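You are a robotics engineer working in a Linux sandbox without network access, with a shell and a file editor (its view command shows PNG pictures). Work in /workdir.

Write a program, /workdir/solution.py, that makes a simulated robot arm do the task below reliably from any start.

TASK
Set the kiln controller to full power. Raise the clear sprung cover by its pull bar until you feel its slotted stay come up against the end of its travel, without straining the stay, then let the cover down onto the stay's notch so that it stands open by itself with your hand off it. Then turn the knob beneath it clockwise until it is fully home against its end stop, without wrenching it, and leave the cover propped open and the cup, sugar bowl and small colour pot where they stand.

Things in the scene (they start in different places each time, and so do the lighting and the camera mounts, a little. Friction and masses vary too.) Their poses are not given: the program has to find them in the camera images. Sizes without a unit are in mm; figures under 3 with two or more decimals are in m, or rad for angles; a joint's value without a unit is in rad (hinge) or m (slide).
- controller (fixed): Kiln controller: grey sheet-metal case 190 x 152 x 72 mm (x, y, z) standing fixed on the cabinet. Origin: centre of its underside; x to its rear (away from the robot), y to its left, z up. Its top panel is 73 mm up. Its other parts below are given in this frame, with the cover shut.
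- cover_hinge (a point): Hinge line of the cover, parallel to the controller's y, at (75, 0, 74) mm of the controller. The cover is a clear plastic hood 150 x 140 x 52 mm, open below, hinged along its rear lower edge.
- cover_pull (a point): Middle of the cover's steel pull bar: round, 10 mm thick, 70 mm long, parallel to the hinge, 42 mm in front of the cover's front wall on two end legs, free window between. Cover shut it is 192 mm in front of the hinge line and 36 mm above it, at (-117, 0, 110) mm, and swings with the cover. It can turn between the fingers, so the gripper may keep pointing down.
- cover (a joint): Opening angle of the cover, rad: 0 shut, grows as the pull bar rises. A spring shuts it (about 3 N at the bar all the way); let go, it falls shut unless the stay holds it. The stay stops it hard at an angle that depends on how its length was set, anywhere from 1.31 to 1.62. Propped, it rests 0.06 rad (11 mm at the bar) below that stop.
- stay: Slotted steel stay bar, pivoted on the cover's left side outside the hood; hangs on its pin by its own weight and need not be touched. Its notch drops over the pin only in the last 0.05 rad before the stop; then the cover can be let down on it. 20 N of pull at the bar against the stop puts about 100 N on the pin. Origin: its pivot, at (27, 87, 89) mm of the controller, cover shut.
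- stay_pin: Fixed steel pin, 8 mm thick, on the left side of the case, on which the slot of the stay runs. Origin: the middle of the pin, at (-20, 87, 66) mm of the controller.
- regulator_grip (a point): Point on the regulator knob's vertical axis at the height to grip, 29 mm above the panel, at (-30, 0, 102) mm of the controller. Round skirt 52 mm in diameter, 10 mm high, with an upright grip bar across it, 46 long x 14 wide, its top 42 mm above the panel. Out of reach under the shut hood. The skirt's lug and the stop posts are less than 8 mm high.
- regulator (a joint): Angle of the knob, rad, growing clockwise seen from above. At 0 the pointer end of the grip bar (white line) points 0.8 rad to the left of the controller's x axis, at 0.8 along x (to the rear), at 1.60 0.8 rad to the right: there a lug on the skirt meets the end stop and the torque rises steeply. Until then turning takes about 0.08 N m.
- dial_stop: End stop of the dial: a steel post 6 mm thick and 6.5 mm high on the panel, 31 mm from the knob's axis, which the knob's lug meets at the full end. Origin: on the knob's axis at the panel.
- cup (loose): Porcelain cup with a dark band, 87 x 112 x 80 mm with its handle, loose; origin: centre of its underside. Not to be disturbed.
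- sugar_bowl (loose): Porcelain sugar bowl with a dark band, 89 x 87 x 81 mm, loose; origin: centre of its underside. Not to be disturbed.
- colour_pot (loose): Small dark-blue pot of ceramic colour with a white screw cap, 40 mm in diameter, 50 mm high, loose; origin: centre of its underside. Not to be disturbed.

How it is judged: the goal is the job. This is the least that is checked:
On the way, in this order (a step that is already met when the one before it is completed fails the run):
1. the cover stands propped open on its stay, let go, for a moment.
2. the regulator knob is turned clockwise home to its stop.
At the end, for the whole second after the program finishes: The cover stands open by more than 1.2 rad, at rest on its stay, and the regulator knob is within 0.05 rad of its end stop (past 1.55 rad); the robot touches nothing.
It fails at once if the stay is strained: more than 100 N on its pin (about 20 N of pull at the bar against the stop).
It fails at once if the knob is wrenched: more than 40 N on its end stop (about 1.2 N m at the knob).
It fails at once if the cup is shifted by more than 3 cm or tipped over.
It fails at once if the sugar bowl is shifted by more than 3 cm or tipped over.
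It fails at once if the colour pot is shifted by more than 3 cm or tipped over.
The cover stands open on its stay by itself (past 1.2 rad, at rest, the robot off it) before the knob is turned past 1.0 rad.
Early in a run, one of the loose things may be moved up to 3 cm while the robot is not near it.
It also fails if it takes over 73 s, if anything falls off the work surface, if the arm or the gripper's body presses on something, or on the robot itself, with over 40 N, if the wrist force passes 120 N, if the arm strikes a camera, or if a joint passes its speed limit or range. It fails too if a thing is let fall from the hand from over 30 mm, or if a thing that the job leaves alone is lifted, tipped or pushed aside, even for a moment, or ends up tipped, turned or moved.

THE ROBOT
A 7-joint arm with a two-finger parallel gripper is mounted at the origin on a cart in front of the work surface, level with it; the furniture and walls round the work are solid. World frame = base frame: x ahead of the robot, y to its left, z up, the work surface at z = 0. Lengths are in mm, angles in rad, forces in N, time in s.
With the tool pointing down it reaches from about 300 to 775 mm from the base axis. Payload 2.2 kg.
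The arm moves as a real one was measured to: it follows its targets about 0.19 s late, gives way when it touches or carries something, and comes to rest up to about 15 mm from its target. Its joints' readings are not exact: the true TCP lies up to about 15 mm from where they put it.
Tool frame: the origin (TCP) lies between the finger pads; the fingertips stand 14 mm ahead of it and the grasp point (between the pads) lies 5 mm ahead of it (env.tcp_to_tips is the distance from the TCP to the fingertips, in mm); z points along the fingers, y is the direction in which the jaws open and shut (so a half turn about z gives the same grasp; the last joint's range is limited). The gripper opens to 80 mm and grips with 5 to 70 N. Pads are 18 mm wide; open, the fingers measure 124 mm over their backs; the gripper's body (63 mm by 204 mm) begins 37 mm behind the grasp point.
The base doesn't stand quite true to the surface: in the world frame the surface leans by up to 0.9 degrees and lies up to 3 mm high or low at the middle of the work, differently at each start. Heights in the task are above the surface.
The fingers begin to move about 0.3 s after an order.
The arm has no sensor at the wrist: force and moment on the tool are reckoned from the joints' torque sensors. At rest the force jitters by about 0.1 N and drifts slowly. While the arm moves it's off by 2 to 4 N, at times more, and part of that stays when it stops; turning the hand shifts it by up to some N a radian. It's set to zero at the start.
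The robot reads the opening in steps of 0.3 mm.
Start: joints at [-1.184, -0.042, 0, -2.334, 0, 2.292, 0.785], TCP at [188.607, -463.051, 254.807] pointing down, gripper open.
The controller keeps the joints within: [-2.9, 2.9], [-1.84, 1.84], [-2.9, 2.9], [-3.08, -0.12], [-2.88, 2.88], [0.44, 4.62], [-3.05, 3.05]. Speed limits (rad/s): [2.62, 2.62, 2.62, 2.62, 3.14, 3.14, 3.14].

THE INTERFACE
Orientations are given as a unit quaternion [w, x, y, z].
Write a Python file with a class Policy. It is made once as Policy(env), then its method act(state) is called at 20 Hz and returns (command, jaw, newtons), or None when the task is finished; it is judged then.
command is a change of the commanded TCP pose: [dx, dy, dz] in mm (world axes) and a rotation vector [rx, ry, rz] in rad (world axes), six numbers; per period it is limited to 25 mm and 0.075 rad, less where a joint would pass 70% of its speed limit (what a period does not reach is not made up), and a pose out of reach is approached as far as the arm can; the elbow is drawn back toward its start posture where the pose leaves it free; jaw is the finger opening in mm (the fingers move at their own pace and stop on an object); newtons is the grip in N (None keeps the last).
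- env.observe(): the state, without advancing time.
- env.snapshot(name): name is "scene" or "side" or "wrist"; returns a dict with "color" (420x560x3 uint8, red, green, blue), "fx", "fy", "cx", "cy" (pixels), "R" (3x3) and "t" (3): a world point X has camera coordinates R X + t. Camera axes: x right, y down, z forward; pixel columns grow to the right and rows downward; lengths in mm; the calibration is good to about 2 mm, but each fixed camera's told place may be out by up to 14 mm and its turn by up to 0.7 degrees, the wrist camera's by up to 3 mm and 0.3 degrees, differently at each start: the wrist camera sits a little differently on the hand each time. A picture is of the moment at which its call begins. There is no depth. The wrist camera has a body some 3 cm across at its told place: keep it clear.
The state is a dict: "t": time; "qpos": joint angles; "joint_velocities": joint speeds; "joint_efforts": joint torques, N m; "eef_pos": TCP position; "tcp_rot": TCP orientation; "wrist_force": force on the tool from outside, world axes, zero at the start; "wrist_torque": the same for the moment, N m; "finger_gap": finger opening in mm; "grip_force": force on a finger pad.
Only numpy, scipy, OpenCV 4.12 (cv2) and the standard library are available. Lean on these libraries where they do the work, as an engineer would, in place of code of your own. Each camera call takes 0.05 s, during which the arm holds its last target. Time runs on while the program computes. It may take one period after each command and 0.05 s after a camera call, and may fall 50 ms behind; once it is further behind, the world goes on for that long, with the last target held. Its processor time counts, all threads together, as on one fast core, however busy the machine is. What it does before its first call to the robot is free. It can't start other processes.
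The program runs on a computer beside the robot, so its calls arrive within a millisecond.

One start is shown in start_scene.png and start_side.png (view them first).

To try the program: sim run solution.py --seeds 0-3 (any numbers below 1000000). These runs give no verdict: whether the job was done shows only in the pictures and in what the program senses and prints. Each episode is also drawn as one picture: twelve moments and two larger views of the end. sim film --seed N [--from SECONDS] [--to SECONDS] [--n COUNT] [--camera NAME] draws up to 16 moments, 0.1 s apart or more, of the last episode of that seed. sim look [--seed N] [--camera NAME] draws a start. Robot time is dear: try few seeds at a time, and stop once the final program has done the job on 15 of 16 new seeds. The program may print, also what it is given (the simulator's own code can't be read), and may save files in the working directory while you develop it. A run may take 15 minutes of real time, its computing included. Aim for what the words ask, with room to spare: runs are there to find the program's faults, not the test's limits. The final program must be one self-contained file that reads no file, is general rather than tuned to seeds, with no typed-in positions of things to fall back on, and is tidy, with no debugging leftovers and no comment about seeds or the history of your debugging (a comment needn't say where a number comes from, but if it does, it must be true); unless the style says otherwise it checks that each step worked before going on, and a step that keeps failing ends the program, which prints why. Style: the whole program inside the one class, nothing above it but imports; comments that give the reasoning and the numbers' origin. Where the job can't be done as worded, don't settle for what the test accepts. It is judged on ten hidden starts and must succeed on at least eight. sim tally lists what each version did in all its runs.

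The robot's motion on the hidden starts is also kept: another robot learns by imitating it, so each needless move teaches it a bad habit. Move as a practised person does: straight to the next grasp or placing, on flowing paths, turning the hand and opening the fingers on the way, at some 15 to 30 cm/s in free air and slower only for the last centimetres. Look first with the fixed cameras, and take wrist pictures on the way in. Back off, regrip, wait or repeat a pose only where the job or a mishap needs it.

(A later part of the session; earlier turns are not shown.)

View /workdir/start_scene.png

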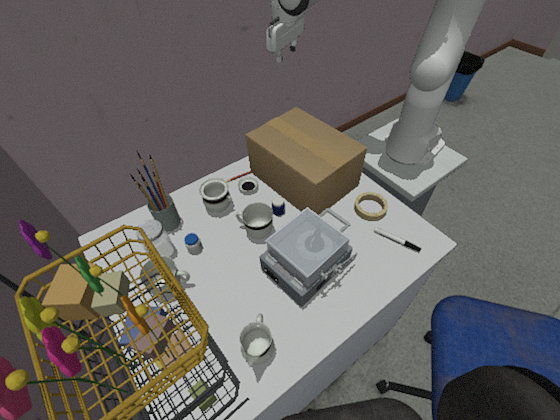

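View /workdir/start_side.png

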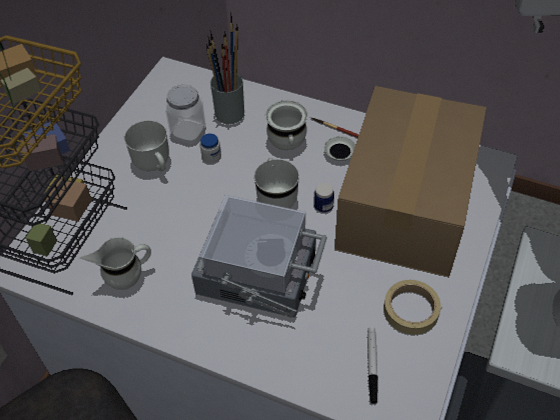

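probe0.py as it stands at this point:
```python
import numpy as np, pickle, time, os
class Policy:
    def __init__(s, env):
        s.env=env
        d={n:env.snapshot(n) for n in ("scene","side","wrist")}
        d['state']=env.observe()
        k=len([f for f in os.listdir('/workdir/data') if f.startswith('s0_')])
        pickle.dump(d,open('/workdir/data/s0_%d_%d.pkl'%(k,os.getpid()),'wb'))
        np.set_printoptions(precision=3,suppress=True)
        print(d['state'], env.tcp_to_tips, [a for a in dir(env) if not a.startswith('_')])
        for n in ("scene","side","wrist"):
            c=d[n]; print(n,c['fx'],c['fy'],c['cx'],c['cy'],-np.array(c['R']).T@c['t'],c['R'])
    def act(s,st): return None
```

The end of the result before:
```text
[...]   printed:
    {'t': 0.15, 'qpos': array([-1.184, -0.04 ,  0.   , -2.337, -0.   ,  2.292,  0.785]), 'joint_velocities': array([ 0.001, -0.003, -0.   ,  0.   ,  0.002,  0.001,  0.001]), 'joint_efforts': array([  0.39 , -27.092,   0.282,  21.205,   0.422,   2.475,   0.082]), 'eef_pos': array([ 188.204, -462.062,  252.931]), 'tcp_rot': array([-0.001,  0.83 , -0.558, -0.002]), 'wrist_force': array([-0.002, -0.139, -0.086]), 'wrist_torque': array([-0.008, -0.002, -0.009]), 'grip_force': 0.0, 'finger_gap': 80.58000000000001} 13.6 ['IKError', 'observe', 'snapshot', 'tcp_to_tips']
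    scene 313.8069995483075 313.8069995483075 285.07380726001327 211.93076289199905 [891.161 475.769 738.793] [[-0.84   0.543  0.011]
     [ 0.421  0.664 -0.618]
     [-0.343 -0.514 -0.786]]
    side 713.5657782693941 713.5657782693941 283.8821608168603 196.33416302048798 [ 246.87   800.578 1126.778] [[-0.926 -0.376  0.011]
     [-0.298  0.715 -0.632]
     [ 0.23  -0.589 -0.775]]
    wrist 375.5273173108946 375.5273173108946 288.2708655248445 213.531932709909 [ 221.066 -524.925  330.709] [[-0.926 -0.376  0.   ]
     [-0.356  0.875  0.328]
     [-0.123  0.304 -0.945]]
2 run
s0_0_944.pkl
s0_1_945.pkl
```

```bash
cd /workdir; cat > v.py <<'E'
import pickle,cv2,numpy as np,glob
def proj(c,X):
    Y=np.asarray(X,float)@np.array(c['R']).T+c['t']; return np.stack([c['fx']*Y[...,0]/Y[...,2]+c['cx'],c['fy']*Y[...,1]/Y[...,2]+c['cy']],-1)
def back(c,u,v,z):
    R=np.array(c['R']);o=-R.T@c['t'];d=R.T@[(u-c['cx'])/c['fx'],(v-c['cy'])/c['fy'],1];return o+d*(z-o[2])/d[2]
if __name__=='__main__':
  rows=[]
  for f in sorted(glob.glob('data/s0_*')):
    d=pickle.load(open(f,'rb'))
    P=back(d['scene'],308,255,90);print(P)
    r=[]
    for n,h in(('scene',75),('side',100)):
        u,v=proj(d[n],P).astype(int)
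        r.append(cv2.resize(d[n]['color'][v-h:v+h,u-h:u+h,::-1],(750,750),interpolation=cv2.INTER_CUBIC))
    rows.append(np.hstack(r))
  cv2.imwrite('pics/z.png',np.vstack(rows))
E
python3 v.py
```

View /workdir/pics/z.png

```text
[578.53905491 153.15177245  90.        ]
[632.88683967 189.60471271  90.        ]
```

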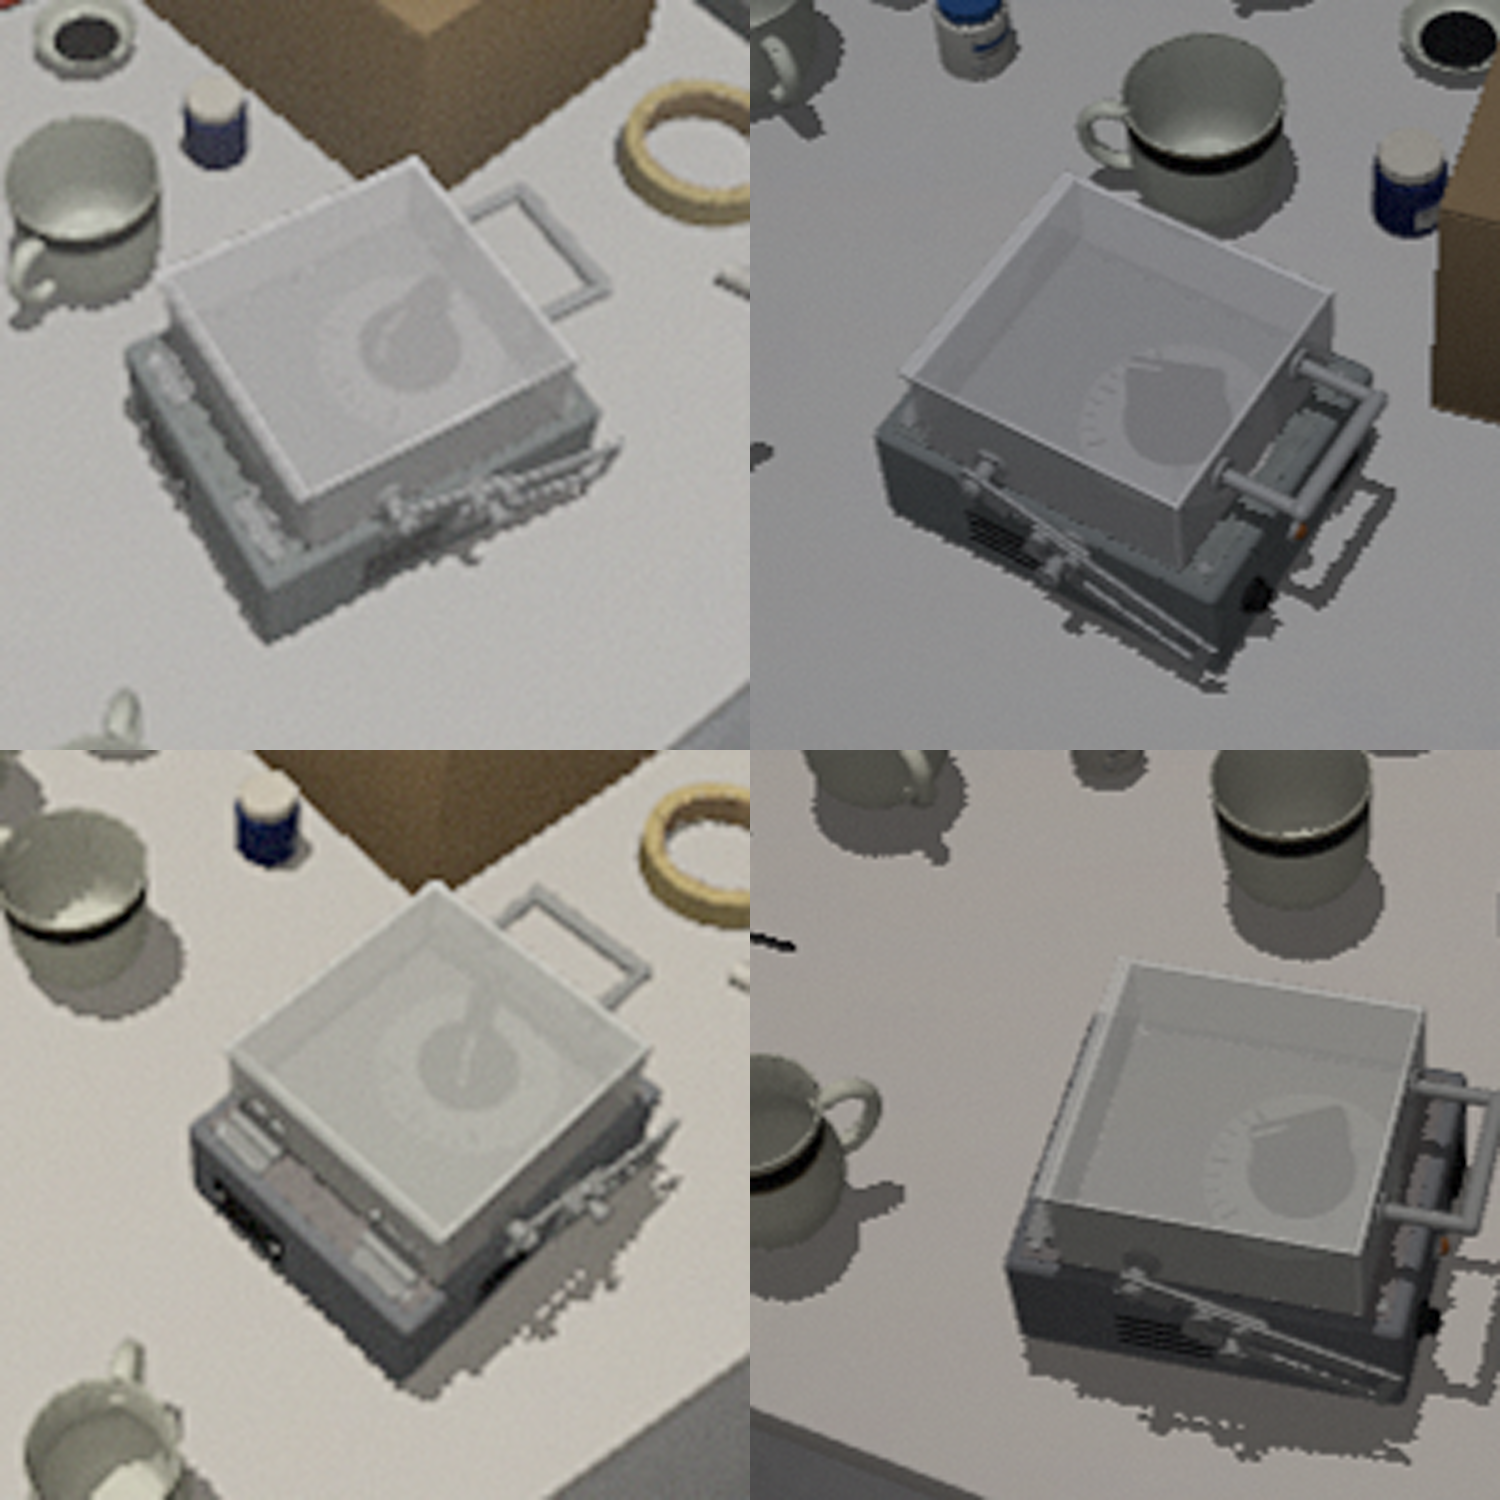

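```bash
cd /workdir; sed -i '/print(/d; /for n in ("scene","side","wrist"):$/d' probe0.py; sim run probe0.py --seeds 2-7 | grep seed; ls data
cat > det.py <<'E'
import numpy as np,cv2,pickle,glob,time
from v import proj,back
def rz(a): c,s=np.cos(a),np.sin(a); return np.array([[c,-s,0],[s,c,0],[0,0,1.]])
def search(cams):
    step=4.;n=200;mid=np.array([540.,0,0])
    best=[]
    gs=[cv2.GaussianBlur(np.log(cv2.cvtColor(c['color'],cv2.COLOR_RGB2GRAY).astype(np.float32)+15),(0,0),0.7*c['fx']/400) for c in cams]
    # (height, along x?, offset, length, centre)
    L=[(126,[(0,70,150,0),(0,-70,150,0),(1,75,140,0),(1,-75,140,0)]),(110,[(1,-122,70,0),(1,-112,50,0),(0,33,40,-97),(0,-33,40,-97)]),(72,[(0,76,180,0),(1,95,140,0),(1,-95,140,0)])]
    for yaw in np.arange(-0.9,1.21,0.06):
        R=rz(yaw);tot=0;per=[]
        for c,g in zip(cams,gs):
            K=np.array([[c['fx'],0,c['cx']],[0,c['fy'],c['cy']],[0,0,1]]);Rc=np.array(c['R'])
            sc=np.zeros((n,n),np.float32)
            for z,ls in L:
                o=mid+R@[-n/2*step,-n/2*step,z]
                H=K@np.c_[Rc@R[:,0]*step,Rc@R[:,1]*step,Rc@o+c['t']]
                w=cv2.warpPerspective(g,H,(n,n),flags=cv2.INTER_LINEAR|cv2.WARP_INVERSE_MAP,borderMode=cv2.BORDER_REPLICATE)
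                gx=np.abs(cv2.Sobel(w,-1,1,0));gy=np.abs(cv2.Sobel(w,-1,0,1))
                e=[np.clip(gy-1.5*gx,0,0.25),np.clip(gx-1.5*gy,0,0.25)]
                for ax,off,ln,ce in ls:
                    k=int(ln/step)|1
                    b=cv2.blur(e[ax],(k,1) if ax==0 else (1,k))
                    dx,dy=(ce,off) if ax==0 else (off,ce)
                    sc+=np.roll(b,(-round(dy/step),-round(dx/step)),(0,1))*4
            sc/=11
            per.append(sc);tot=tot+cv2.dilate(sc,np.ones((9,9),np.uint8))
        i,j=np.unravel_index(tot.argmax(),tot.shape)
        ps=[]
        for sc in per:
            s=sc[max(i-4,0):i+5,max(j-4,0):j+5];a,b=np.unravel_index(s.argmax(),s.shape)
            ps.append(mid+R@[(max(j-4,0)+b-n/2)*step,(max(i-4,0)+a-n/2)*step,0])
        best.append((tot.max()/2,yaw,ps))
    return best
def wire():
    E=[]
    def box(x,y,z0,z1):
        P=[(x,y),(-x,y),(-x,-y),(x,-y)]
        for i in range(4):
            a,b=P[i],P[(i+1)%4]
            E.extend([(a+(z0,),b+(z0,)),(a+(z1,),b+(z1,)),(a+(z0,),a+(z1,))])
    box(95,76,0,72);box(75,70,74,126)
    E+=[((-117,-35,110),(-117,35,110)),((-117,35,110),(-75,35,110)),((-117,-35,110),(-75,-35,110)),((-30,0,73),(-30,0,115))]
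    return np.array(E,float)
def draw(c,p,yaw,h,S=500):
    u,v=proj(c,p+[0,0,70]).astype(int);k=S/2/h
    M=np.array([[k,0,-k*(u-h)],[0,k,-k*(v-h)]])
    im=cv2.warpAffine(c['color'][...,::-1].copy(),M,(S,S),flags=cv2.INTER_CUBIC)
    for e in proj(c,wire()@rz(yaw).T+p):
        e=e@M[:,:2].T+M[:,2];cv2.line(im,tuple(e[0].astype(int)),tuple(e[1].astype(int)),(0,0,255),1)
    return im
if __name__=='__main__':
  np.set_printoptions(precision=1,suppress=True);ims=[]
  for f in sorted(glob.glob('data/s0_*')):
    d=pickle.load(open(f,'rb'));cams=[d['scene'],d['side']]
    t=time.process_time();b=search(cams);t=time.process_time()-t
    s,yaw,ps=max(b,key=lambda x:x[0])
    o=max([x[0] for x in b if abs(x[1]-yaw)>.2])
    print(f,round(t,2),round(s,2),round(o,2),round(yaw,2),ps)
    ims.append(np.hstack([draw(cams[0],ps[0],yaw,70,400),draw(cams[1],ps[1],yaw,100,400)]))
  cv2.imwrite('pics/z.png',np.vstack([np.hstack(ims[i:i+2]) for i in range(0,len(ims)-1,2)]))
E
OMP_NUM_THREADS=1 python3 det.py
```

View /workdir/pics/z.png

```text
seed 2: ran (1.45 s)
seed 3: ran (1.45 s)
seed 4: ran (1.45 s)
seed 5: ran (1.45 s)
seed 6: ran (1.45 s)
seed 7: ran (1.45 s)
s0_0_944.pkl
s0_1_945.pkl
s0_2_1010.pkl
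s0_3_1009.pkl
s0_4_1011.pkl
s0_5_1012.pkl
s0_6_1041.pkl
s0_7_1044.pkl
data/s0_0_944.pkl 0.3 0.74 0.5 -0.12 [array([576.6, 136.6,   0. ]), array([583., 156.,   0.])]
data/s0_1_945.pkl 0.26 0.73 0.52 0.18 [array([591.1, 188.2,   0. ]), array([584. , 182.8,   0. ])]
data/s0_2_1010.pkl 0.3 0.74 0.55 0.06 [array([567.5, 141.9,   0. ]), array([568. , 133.9,   0. ])]
data/s0_3_1009.pkl 0.26 0.7 0.53 -0.12 [array([575. , 156.9,   0. ]), array([587.4, 159.5,   0. ])]
data/s0_4_1011.pkl 0.33 0.79 0.53 -0.0 [array([604., 168.,   0.]), array([600., 176.,   0.])]
data/s0_5_1012.pkl 0.25 0.77 0.51 -0.06 [array([597.3, 152.8,   0. ]), array([605.7, 160.3,   0. ])]
data/s0_6_1041.pkl 0.31 0.79 0.52 -0.0 [array([592., 144.,   0.]), array([592., 148.,   0.])]
data/s0_7_1044.pkl 0.32 0.77 0.56 -0.06 [array([583.2, 185.7,   0. ]), array([591.2, 185.3,   0. ])]
```

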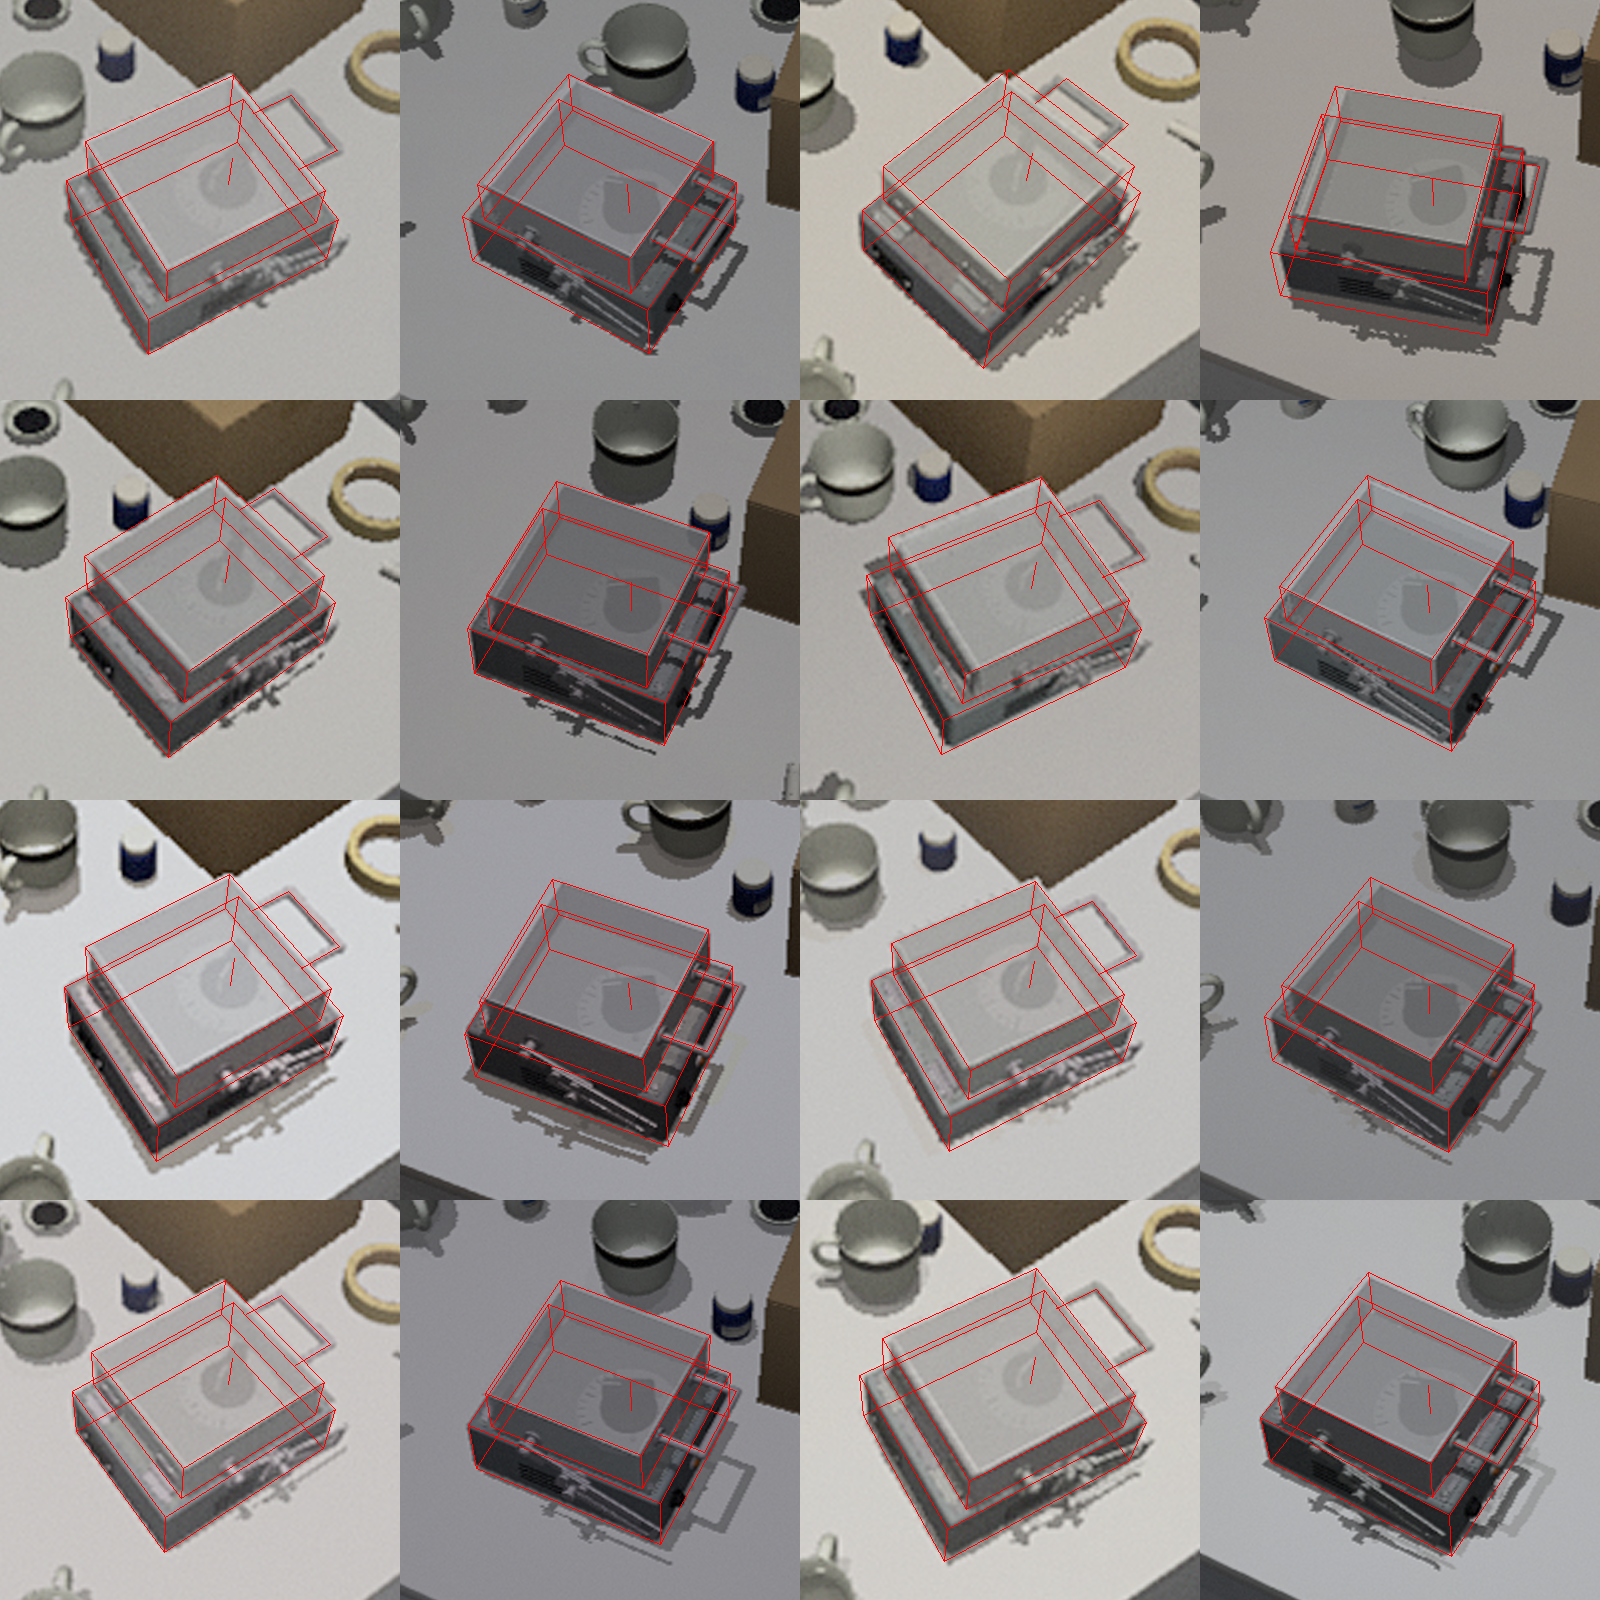

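```bash
cd /workdir; cat > probe1.py <<'E'
import numpy as np, pickle, time, os, sys
sys.path.insert(0,'/workdir')
from scipy.spatial.transform import Rotation as Rot
from det import search, rz
class Policy:
    def __init__(s, env):
        s.env=env; s.log=[]; s.pics=[]; s.g=s.run()
    def act(s,st):
        s.st=st
        c=next(s.g,None)
        if c is None:
            pickle.dump((s.log,s.pics,s.est),open('/workdir/data/p1_%d.pkl'%os.getpid(),'wb'))
        return c
    def go(s,p,h,jaw=80):
        R=Rot.from_matrix(rz(h)@np.diag([1,-1,-1.]))
        c=np.r_[p-s.p,(R*s.R.inv()).as_rotvec()];s.p=p;s.R=R
        s.log.append(dict(s.st,cp=p,ch=h))
        return c,jaw,20
    def snap(s):
        st=s.env.observe();c=s.env.snapshot('wrist');c['st']=st;s.pics.append(c)
    def run(s):
        cams=[s.env.snapshot(n) for n in('scene','side')]
        sc,yaw,ps=max(search(cams),key=lambda x:x[0]);o=np.mean(ps,0);s.est=(o,yaw)
        s.p=p0=np.array(s.st['eef_pos']);q=s.st['tcp_rot'];s.R=Rot.from_quat(q,scalar_first=True)
        m=s.R.as_matrix();h0=np.arctan2(m[1,0],m[0,0]);h1=yaw+np.pi/2
        bar=o+rz(yaw)@[-117,0,110]
        p1=bar+[0,0,130];pm=np.array([430,-250,290])
        for i in range(1,71):
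            u=i/70;u=u*u*(3-2*u)
            yield s.go((1-u)**2*p0+2*u*(1-u)*pm+u*u*p1,h0+(h1-h0)*u,30)
            if i in(52,60,70): s.snap()
        for i in range(15): yield s.go(p1,h1,30)
        s.snap();p2=bar+[0,0,50]
        for i in range(1,21):
            u=i/20;u=u*u*(3-2*u)
            yield s.go(p1+(p2-p1)*u,h1,30)
            if i==12:s.snap()
        for i in range(15): yield s.go(p2,h1,30)
        s.snap()
        # free-air arc above the cover
        for i in range(1,81):
            ph=0.185+1.55*i/80
            yield s.go(o+rz(yaw)@[75-195.3*np.cos(ph),0,124+195.3*np.sin(ph)],h1,30)
        for i in range(15): yield s.go(s.p,h1,30)
E
sim run probe1.py --seeds 1; cat > a1.py <<'E'
import pickle,glob,numpy as np,cv2
from scipy.spatial.transform import Rotation as Rot
from det import *
np.set_printoptions(precision=2,suppress=True,linewidth=200)
log,pics,est=pickle.load(open(sorted(glob.glob('data/p1_*'))[-1],'rb'))
for l in log[::4]:
    R=Rot.from_quat(l['tcp_rot'],scalar_first=True)
    e=(R*Rot.from_matrix(rz(l['ch'])@np.diag([1,-1,-1.])).inv()).as_rotvec()
    print('%.2f'%l['t'],l['cp'].round(),(l['eef_pos']-l['cp']).round(1),(e*100).round(1),l['wrist_force'].round(1),l['wrist_torque'],round(l['finger_gap']))
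print(log[-1]['qpos'])
ims=[]
for c in pics:
    R=Rot.from_quat(c['st']['tcp_rot'],scalar_first=True).as_matrix()
    print(R.T@(-np.array(c['R']).T@c['t']-c['st']['eef_pos']))
    ims.append(c['color'][...,::-1])
cv2.imwrite('pics/z.png',cv2.resize(np.vstack([np.hstack(ims[i:i+2]) for i in (0,2,4)]),None,fx=1.4,fy=1.4,interpolation=cv2.INTER_CUBIC))
E
python3 a1.py; python3 -c "import matplotlib"
```

View /workdir/pics/z.png

```text
seed 1: ran (12.6 s, 0.15 s of it while the program computed)
  peaks (forces smoothed over 0.04 s; joint_speed as a share of its limit): {'wrist_N': 1.09, 'joint_speed': 0.21}
seed 1 drawn, picture: /workdir/pics/film_9_1.png
1 run
0.00 [ 188. -462.  253.] [-0.3 -0.3 -0. ] [ 0.4  0.2 -0.2] [0. 0. 0.] [ 0.   -0.01  0.  ] 81
0.45 [ 195. -456.  254.] [-7.  -6.2 -1.1] [ 0.4  0.2 -4.3] [-0.1  0.1  0.2] [-0.02  0.01 -0.  ] 81
0.65 [ 210. -442.  256.] [-17.4 -17.2  -4. ] [  0.5   0.3 -11.1] [-0.1  1.1  0.1] [-0.    0.03  0.04] 74
0.85 [ 230. -422.  259.] [-23.2 -28.4  -8.2] [  0.8   0.5 -16.5] [-0.2 -0.6  0.4] [-0.09  0.01  0.  ] 55
1.05 [ 256. -395.  262.] [-26.5 -37.9  -9.8] [  0.7   0.7 -21. ] [ 0.3 -0.2 -0.6] [0.02 0.01 0.04] 35
1.25 [ 283. -361.  265.] [-28.7 -46.2  -9.3] [  0.1   0.9 -24.5] [0.9 0.6 0.8] [-0.06 -0.05  0.11] 30
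1.45 [ 312. -321.  267.] [-29.3 -53.8  -8.4] [ -0.6   0.9 -27.3] [ 1.6  2.2 -0.2] [ 0.06 -0.03  0.21] 30
1.65 [ 341. -276.  268.] [-27.6 -60.   -7.3] [ -0.8   0.6 -29.4] [ 1.5  2.3 -0.6] [ 0.08 -0.01  0.23] 30
1.85 [ 368. -226.  269.] [-24.8 -64.9  -5.8] [ -0.9   0.2 -30.8] [2.  3.7 0.3] [ 0.1  -0.04  0.36] 30
2.05 [ 392. -172.  268.] [-21.4 -68.2  -4.1] [ -0.8  -0.  -31.4] [ 2.6  3.8 -0.7] [0.12 0.01 0.35] 30
2.25 [ 413. -116.  265.] [-17.9 -69.6  -2.1] [ -0.7  -0.1 -31.2] [ 2.2  7.1 -0.3] [ 0.2  -0.04  0.6 ] 30
2.45 [431. -60. 262.] [-15.  -69.1   0. ] [ -0.7   0.1 -30.2] [ 1.1  5.8 -0.8] [0.14 0.02 0.46] 30
2.65 [445.  -5. 258.] [-15.5 -66.5   3.3] [ -0.9   0.2 -28.4] [0.4 6.5 0.5] [ 0.2  -0.04  0.45] 30
2.85 [455.  46. 253.] [-18.6 -62.3   5.5] [ -1.3   0.6 -25.8] [-1.   6.7  0.2] [0.21 0.03 0.46] 30
3.10 [463.  91. 248.] [-16.4 -51.3   5.9] [ -0.7   0.7 -21.2] [-2.4  7.1  0.2] [0.19 0.05 0.49] 30
3.30 [468. 127. 244.] [-14.2 -47.5   5.8] [  0.3   0.9 -18.9] [-3.3  6.9 -0.2] [0.16 0.07 0.48] 30
3.55 [471. 153. 241.] [-11.3 -30.4   3.7] [  0.7   1.2 -13. ] [-2.1  8.1  0.2] [0.21 0.03 0.33] 30
3.75 [472. 164. 240.] [ -9.1 -19.2   2.1] [ 0.7  1.4 -8.2] [-3.   7.8 -0.7] [0.14 0.06 0.38] 30
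4.00 [472. 165. 240.] [-7.3 -1.6 -0.5] [ 0.7  1.6 -2.6] [-4.2  7.8 -0.7] [0.17 0.08 0.42] 30
4.20 [472. 165. 240.] [-6.2 -1.3 -1. ] [ 0.8  1.6 -2. ] [-3.9  6.9 -0.3] [0.12 0.07 0.39] 30
4.40 [472. 165. 240.] [-5.7 -2.5 -0.8] [ 0.8  1.6 -1.9] [-5.1  8.2 -0.7] [0.11 0.11 0.49] 30
4.60 [472. 165. 240.] [-5.8 -2.2 -0.7] [ 0.8  1.6 -1.8] [-4.9  7.7 -0.6] [0.11 0.1  0.47] 30
4.85 [472. 165. 232.] [-5.9 -2.   7.6] [ 0.9  1.6 -1.7] [-4.5  7.6  0.3] [0.18 0.09 0.44] 30
5.05 [472. 165. 212.] [-4.5 -1.7 23.8] [ 0.9  1.4 -1.5] [-4.4  8.   1.6] [0.26 0.09 0.43] 30
5.25 [472. 165. 188.] [-2.3 -1.4 31.5] [ 1.1  1.3 -0.9] [-4.   8.2  1.3] [0.26 0.06 0.4 ] 30
5.50 [472. 165. 168.] [-2.2 -2.  22. ] [ 1.2  1.9 -0.1] [-3.9  7.1  0.4] [0.2  0.07 0.38] 30
5.70 [472. 165. 160.] [-1.7 -2.2 12.9] [1.3 1.9 0.3] [-4.2  6.6  1.2] [0.25 0.06 0.4 ] 30
5.90 [472. 165. 160.] [-1.8 -2.1  1. ] [1.3 2.2 0.3] [-4.6  8.5  0.4] [0.25 0.07 0.44] 30
6.10 [472. 165. 160.] [-1.7 -2.  -0.8] [1.1 2.2 0.4] [-4.5  7.8  0.9] [0.24 0.08 0.43] 30
6.30 [472. 165. 160.] [-1.7 -2.  -0.9] [1.  2.1 0.4] [-5.5  8.1  0.7] [0.23 0.1  0.52] 30
6.50 [473. 165. 164.] [-2.4 -2.3 -4.6] [0.9 2.  0.5] [-4.8  7.7  0.7] [0.23 0.08 0.45] 30
6.75 [477. 165. 178.] [ -5.6  -2.9 -19.1] [0.7 1.9 0.5] [-4.4  7.6  0.1] [0.21 0.1  0.41] 30
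6.95 [481. 166. 193.] [ -4.5  -2.5 -25.9] [1.  0.3 0.4] [-4.5  8.1  0.5] [0.24 0.08 0.42] 30
7.15 [487. 167. 207.] [ -4.7  -2.7 -25.2] [ 0.9 -0.4  0.4] [-3.7  7.9 -1.1] [0.07 0.11 0.36] 30
7.35 [494. 168. 220.] [ -5.9  -3.2 -23.3] [ 0.6 -0.7  0.3] [-4.1  6.5 -0.6] [0.08 0.11 0.37] 30
7.55 [502. 170. 233.] [ -7.3  -3.6 -22.4] [ 0.4 -0.8  0.2] [-4.3  7.  -0.9] [0.09 0.13 0.41] 30
7.75 [511. 172. 245.] [ -8.6  -3.9 -21.7] [ 0.3 -0.9 -0. ] [-3.4  6.8  0.4] [0.18 0.1  0.33] 30
7.95 [520. 173. 257.] [-10.2  -4.3 -20.3] [ 0.2 -1.  -0.3] [-2.7  6.4  0.5] [0.19 0.08 0.28] 30
8.15 [531. 175. 267.] [-12.7  -5.  -17.4] [ 0.2 -1.2 -0.5] [-4.   8.5 -0.1] [0.19 0.12 0.4 ] 30
8.35 [542. 177. 277.] [-15.9  -5.8 -13.6] [ 0.2 -1.5 -0.7] [-5.8  6.8 -0.5] [0.1  0.17 0.53] 30
8.55 [554. 179. 286.] [-17.9  -6.1 -11.6] [ 0.2 -1.6 -1. ] [-4.7  7.3  0.7] [0.2  0.14 0.45] 30
8.75 [567. 182. 294.] [-19.   -6.1 -10.9] [ 0.3 -1.6 -1.2] [-4.5  8.3 -0.1] [0.17 0.14 0.44] 30
8.95 [580. 184. 301.] [-19.8  -6.2 -10.1] [ 0.4 -1.5 -1.2] [-4.9  7.9 -1.1] [0.08 0.14 0.47] 30
9.15 [594. 187. 307.] [-20.6  -6.3  -8.8] [ 0.5 -1.5 -1.3] [-3.7  6.5  0.8] [0.19 0.1  0.36] 30
9.35 [608. 189. 312.] [-21.3  -6.4  -7.6] [ 0.5 -1.4 -1.3] [-4.6  7.7  0.3] [0.18 0.13 0.45] 30
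9.55 [622. 192. 315.] [-21.9  -6.5  -6.3] [ 0.6 -1.4 -1.3] [-4.   8.   0.2] [0.17 0.11 0.4 ] 30
9.75 [637. 195. 318.] [-22.3  -6.6  -5. ] [ 0.7 -1.3 -1.3] [-5.5  7.9  1.1] [0.24 0.14 0.52] 30
9.95 [652. 197. 319.] [-22.7  -6.7  -3.7] [ 0.7 -1.2 -1.3] [-3.9  6.6 -0.8] [0.06 0.11 0.39] 30
10.15 [667. 200. 319.] [-22.9  -6.7  -2.4] [ 0.8 -1.1 -1.3] [-3.4  7.5  0.9] [0.21 0.09 0.34] 30
10.35 [682. 203. 318.] [-23.   -6.8  -1. ] [ 0.8 -1.  -1.3] [-4.3  6.6  0.7] [0.17 0.1  0.41] 30
10.55 [693. 205. 317.] [-19.3  -6.2  -0.3] [ 0.8 -0.9 -1.3] [-4.8  7.2 -0.4] [0.1  0.13 0.46] 30
10.75 [693. 205. 317.] [-6.  -3.8 -2.6] [ 0.8 -0.8 -1.4] [-3.9  6.8  0.2] [0.15 0.06 0.42] 30
10.95 [693. 205. 317.] [-1.5 -2.6 -4.8] [ 0.8 -0.7 -1.3] [-4.1  7.5 -0.5] [0.11 0.08 0.41] 30
11.15 [693. 205. 317.] [-1.1 -2.1 -3.7] [ 0.7 -0.8 -1.3] [-3.6  7.1 -0.8] [0.07 0.09 0.35] 30
[ 0.26  0.57  0.03 -1.31 -0.01  1.89 -0.66]
[ 70.29  -6.72 -78.08]
[ 70.29  -6.72 -78.08]
[ 70.29  -6.72 -78.08]
[ 70.29  -6.72 -78.08]
[ 70.29  -6.72 -78.08]
[ 70.29  -6.72 -78.08]
Traceback (most recent call last):
  File "<string>", line 1, in <module>
    import matplotlib
ModuleNotFoundError: No module named 'matplotlib'
```

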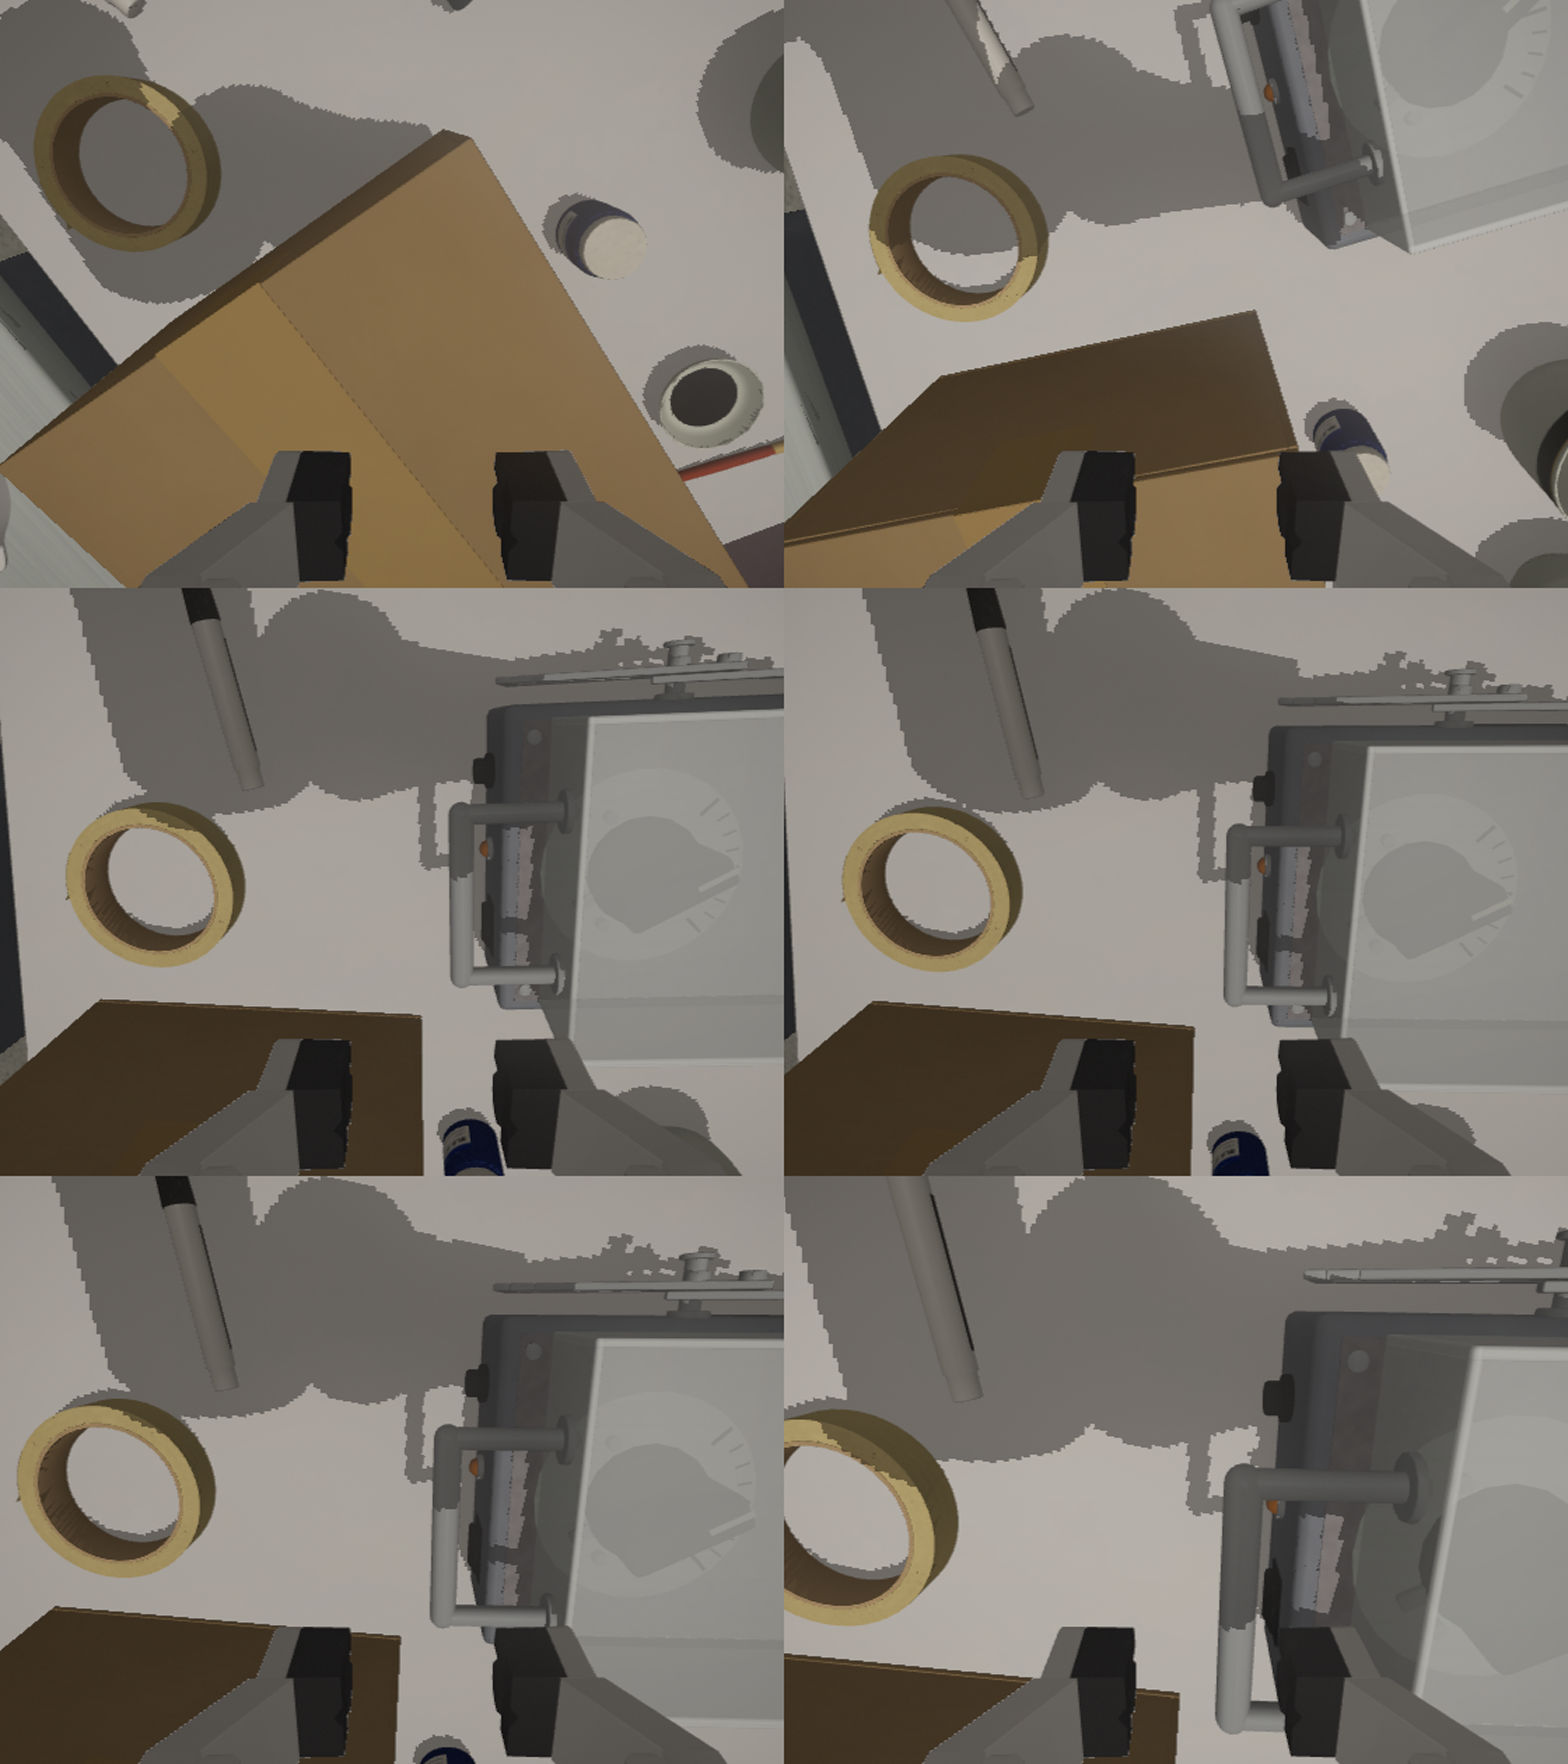

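```bash
cd /workdir; cat > fit.py <<'E'
import numpy as np,cv2,pickle,glob,time
from scipy.spatial.transform import Rotation as Rot
from v import proj,back
from det import rz
log,pics,est=pickle.load(open(sorted(glob.glob('data/p1_*'))[-1],'rb'))
np.set_printoptions(precision=2,suppress=True,linewidth=200)
def rect(c,o,yaw,z,k=4,x0=-140,y1=110,w=220,h=220):
    R=rz(yaw);K=np.array([[c['fx'],0,c['cx']],[0,c['fy'],c['cy']],[0,0,1]]);Rc=np.array(c['R'])
    H=K@np.c_[Rc@R[:,0]/k,-Rc@R[:,1]/k,Rc@(o+R@[x0,y1,z])+c['t']]
    im=cv2.warpPerspective(c['color'][...,::-1].copy(),H,(w*k,h*k),flags=cv2.INTER_CUBIC|cv2.WARP_INVERSE_MAP)
    im=cv2.convertScaleAbs(im,alpha=1.8,beta=-60)
    for x in(-122,-112,-95,-75,-30):im[::6,(x-x0)*k]=(0,0,255)
    for y in(-76,-70,-35,0,35,70,76):im[(y1-y)*k,::6]=(0,0,255)
    return im
from scipy.optimize import least_squares
# hand-picked corners in one wrist picture
c=pics[3];P=np.array([[-75,70,126],[-75,-70,126]]);uv=np.array([[1367-784,746-588],[1341-784,1088-588]])/1.4
r=least_squares(lambda x:(proj(c,P@rz(x[3]).T+x[:3])-uv).ravel(),np.r_[est[0],est[1]]);print(r.x,est)
o,yaw=r.x[:3],r.x[3]
cv2.imwrite('pics/z.png',np.vstack([np.hstack([rect(pics[3],o,yaw,z) for z in(126,110)]),np.hstack([rect(pics[3],o,yaw,73),rect(pics[5],o,yaw,110)])]))
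print([back(pics[1],(u-784)/1.4,v/1.4,0) for u,v in((940,377),(1256,311))])
E
python3 fit.py
```

View /workdir/pics/z.png

```text
[595.92 174.41   6.81   0.19] (array([587.56, 185.51,   0.  ]), np.float64(0.17999999999999894))
[array([259.87,   7.45,   0.  ]), array([482.98,  25.58,   0.  ])]
```

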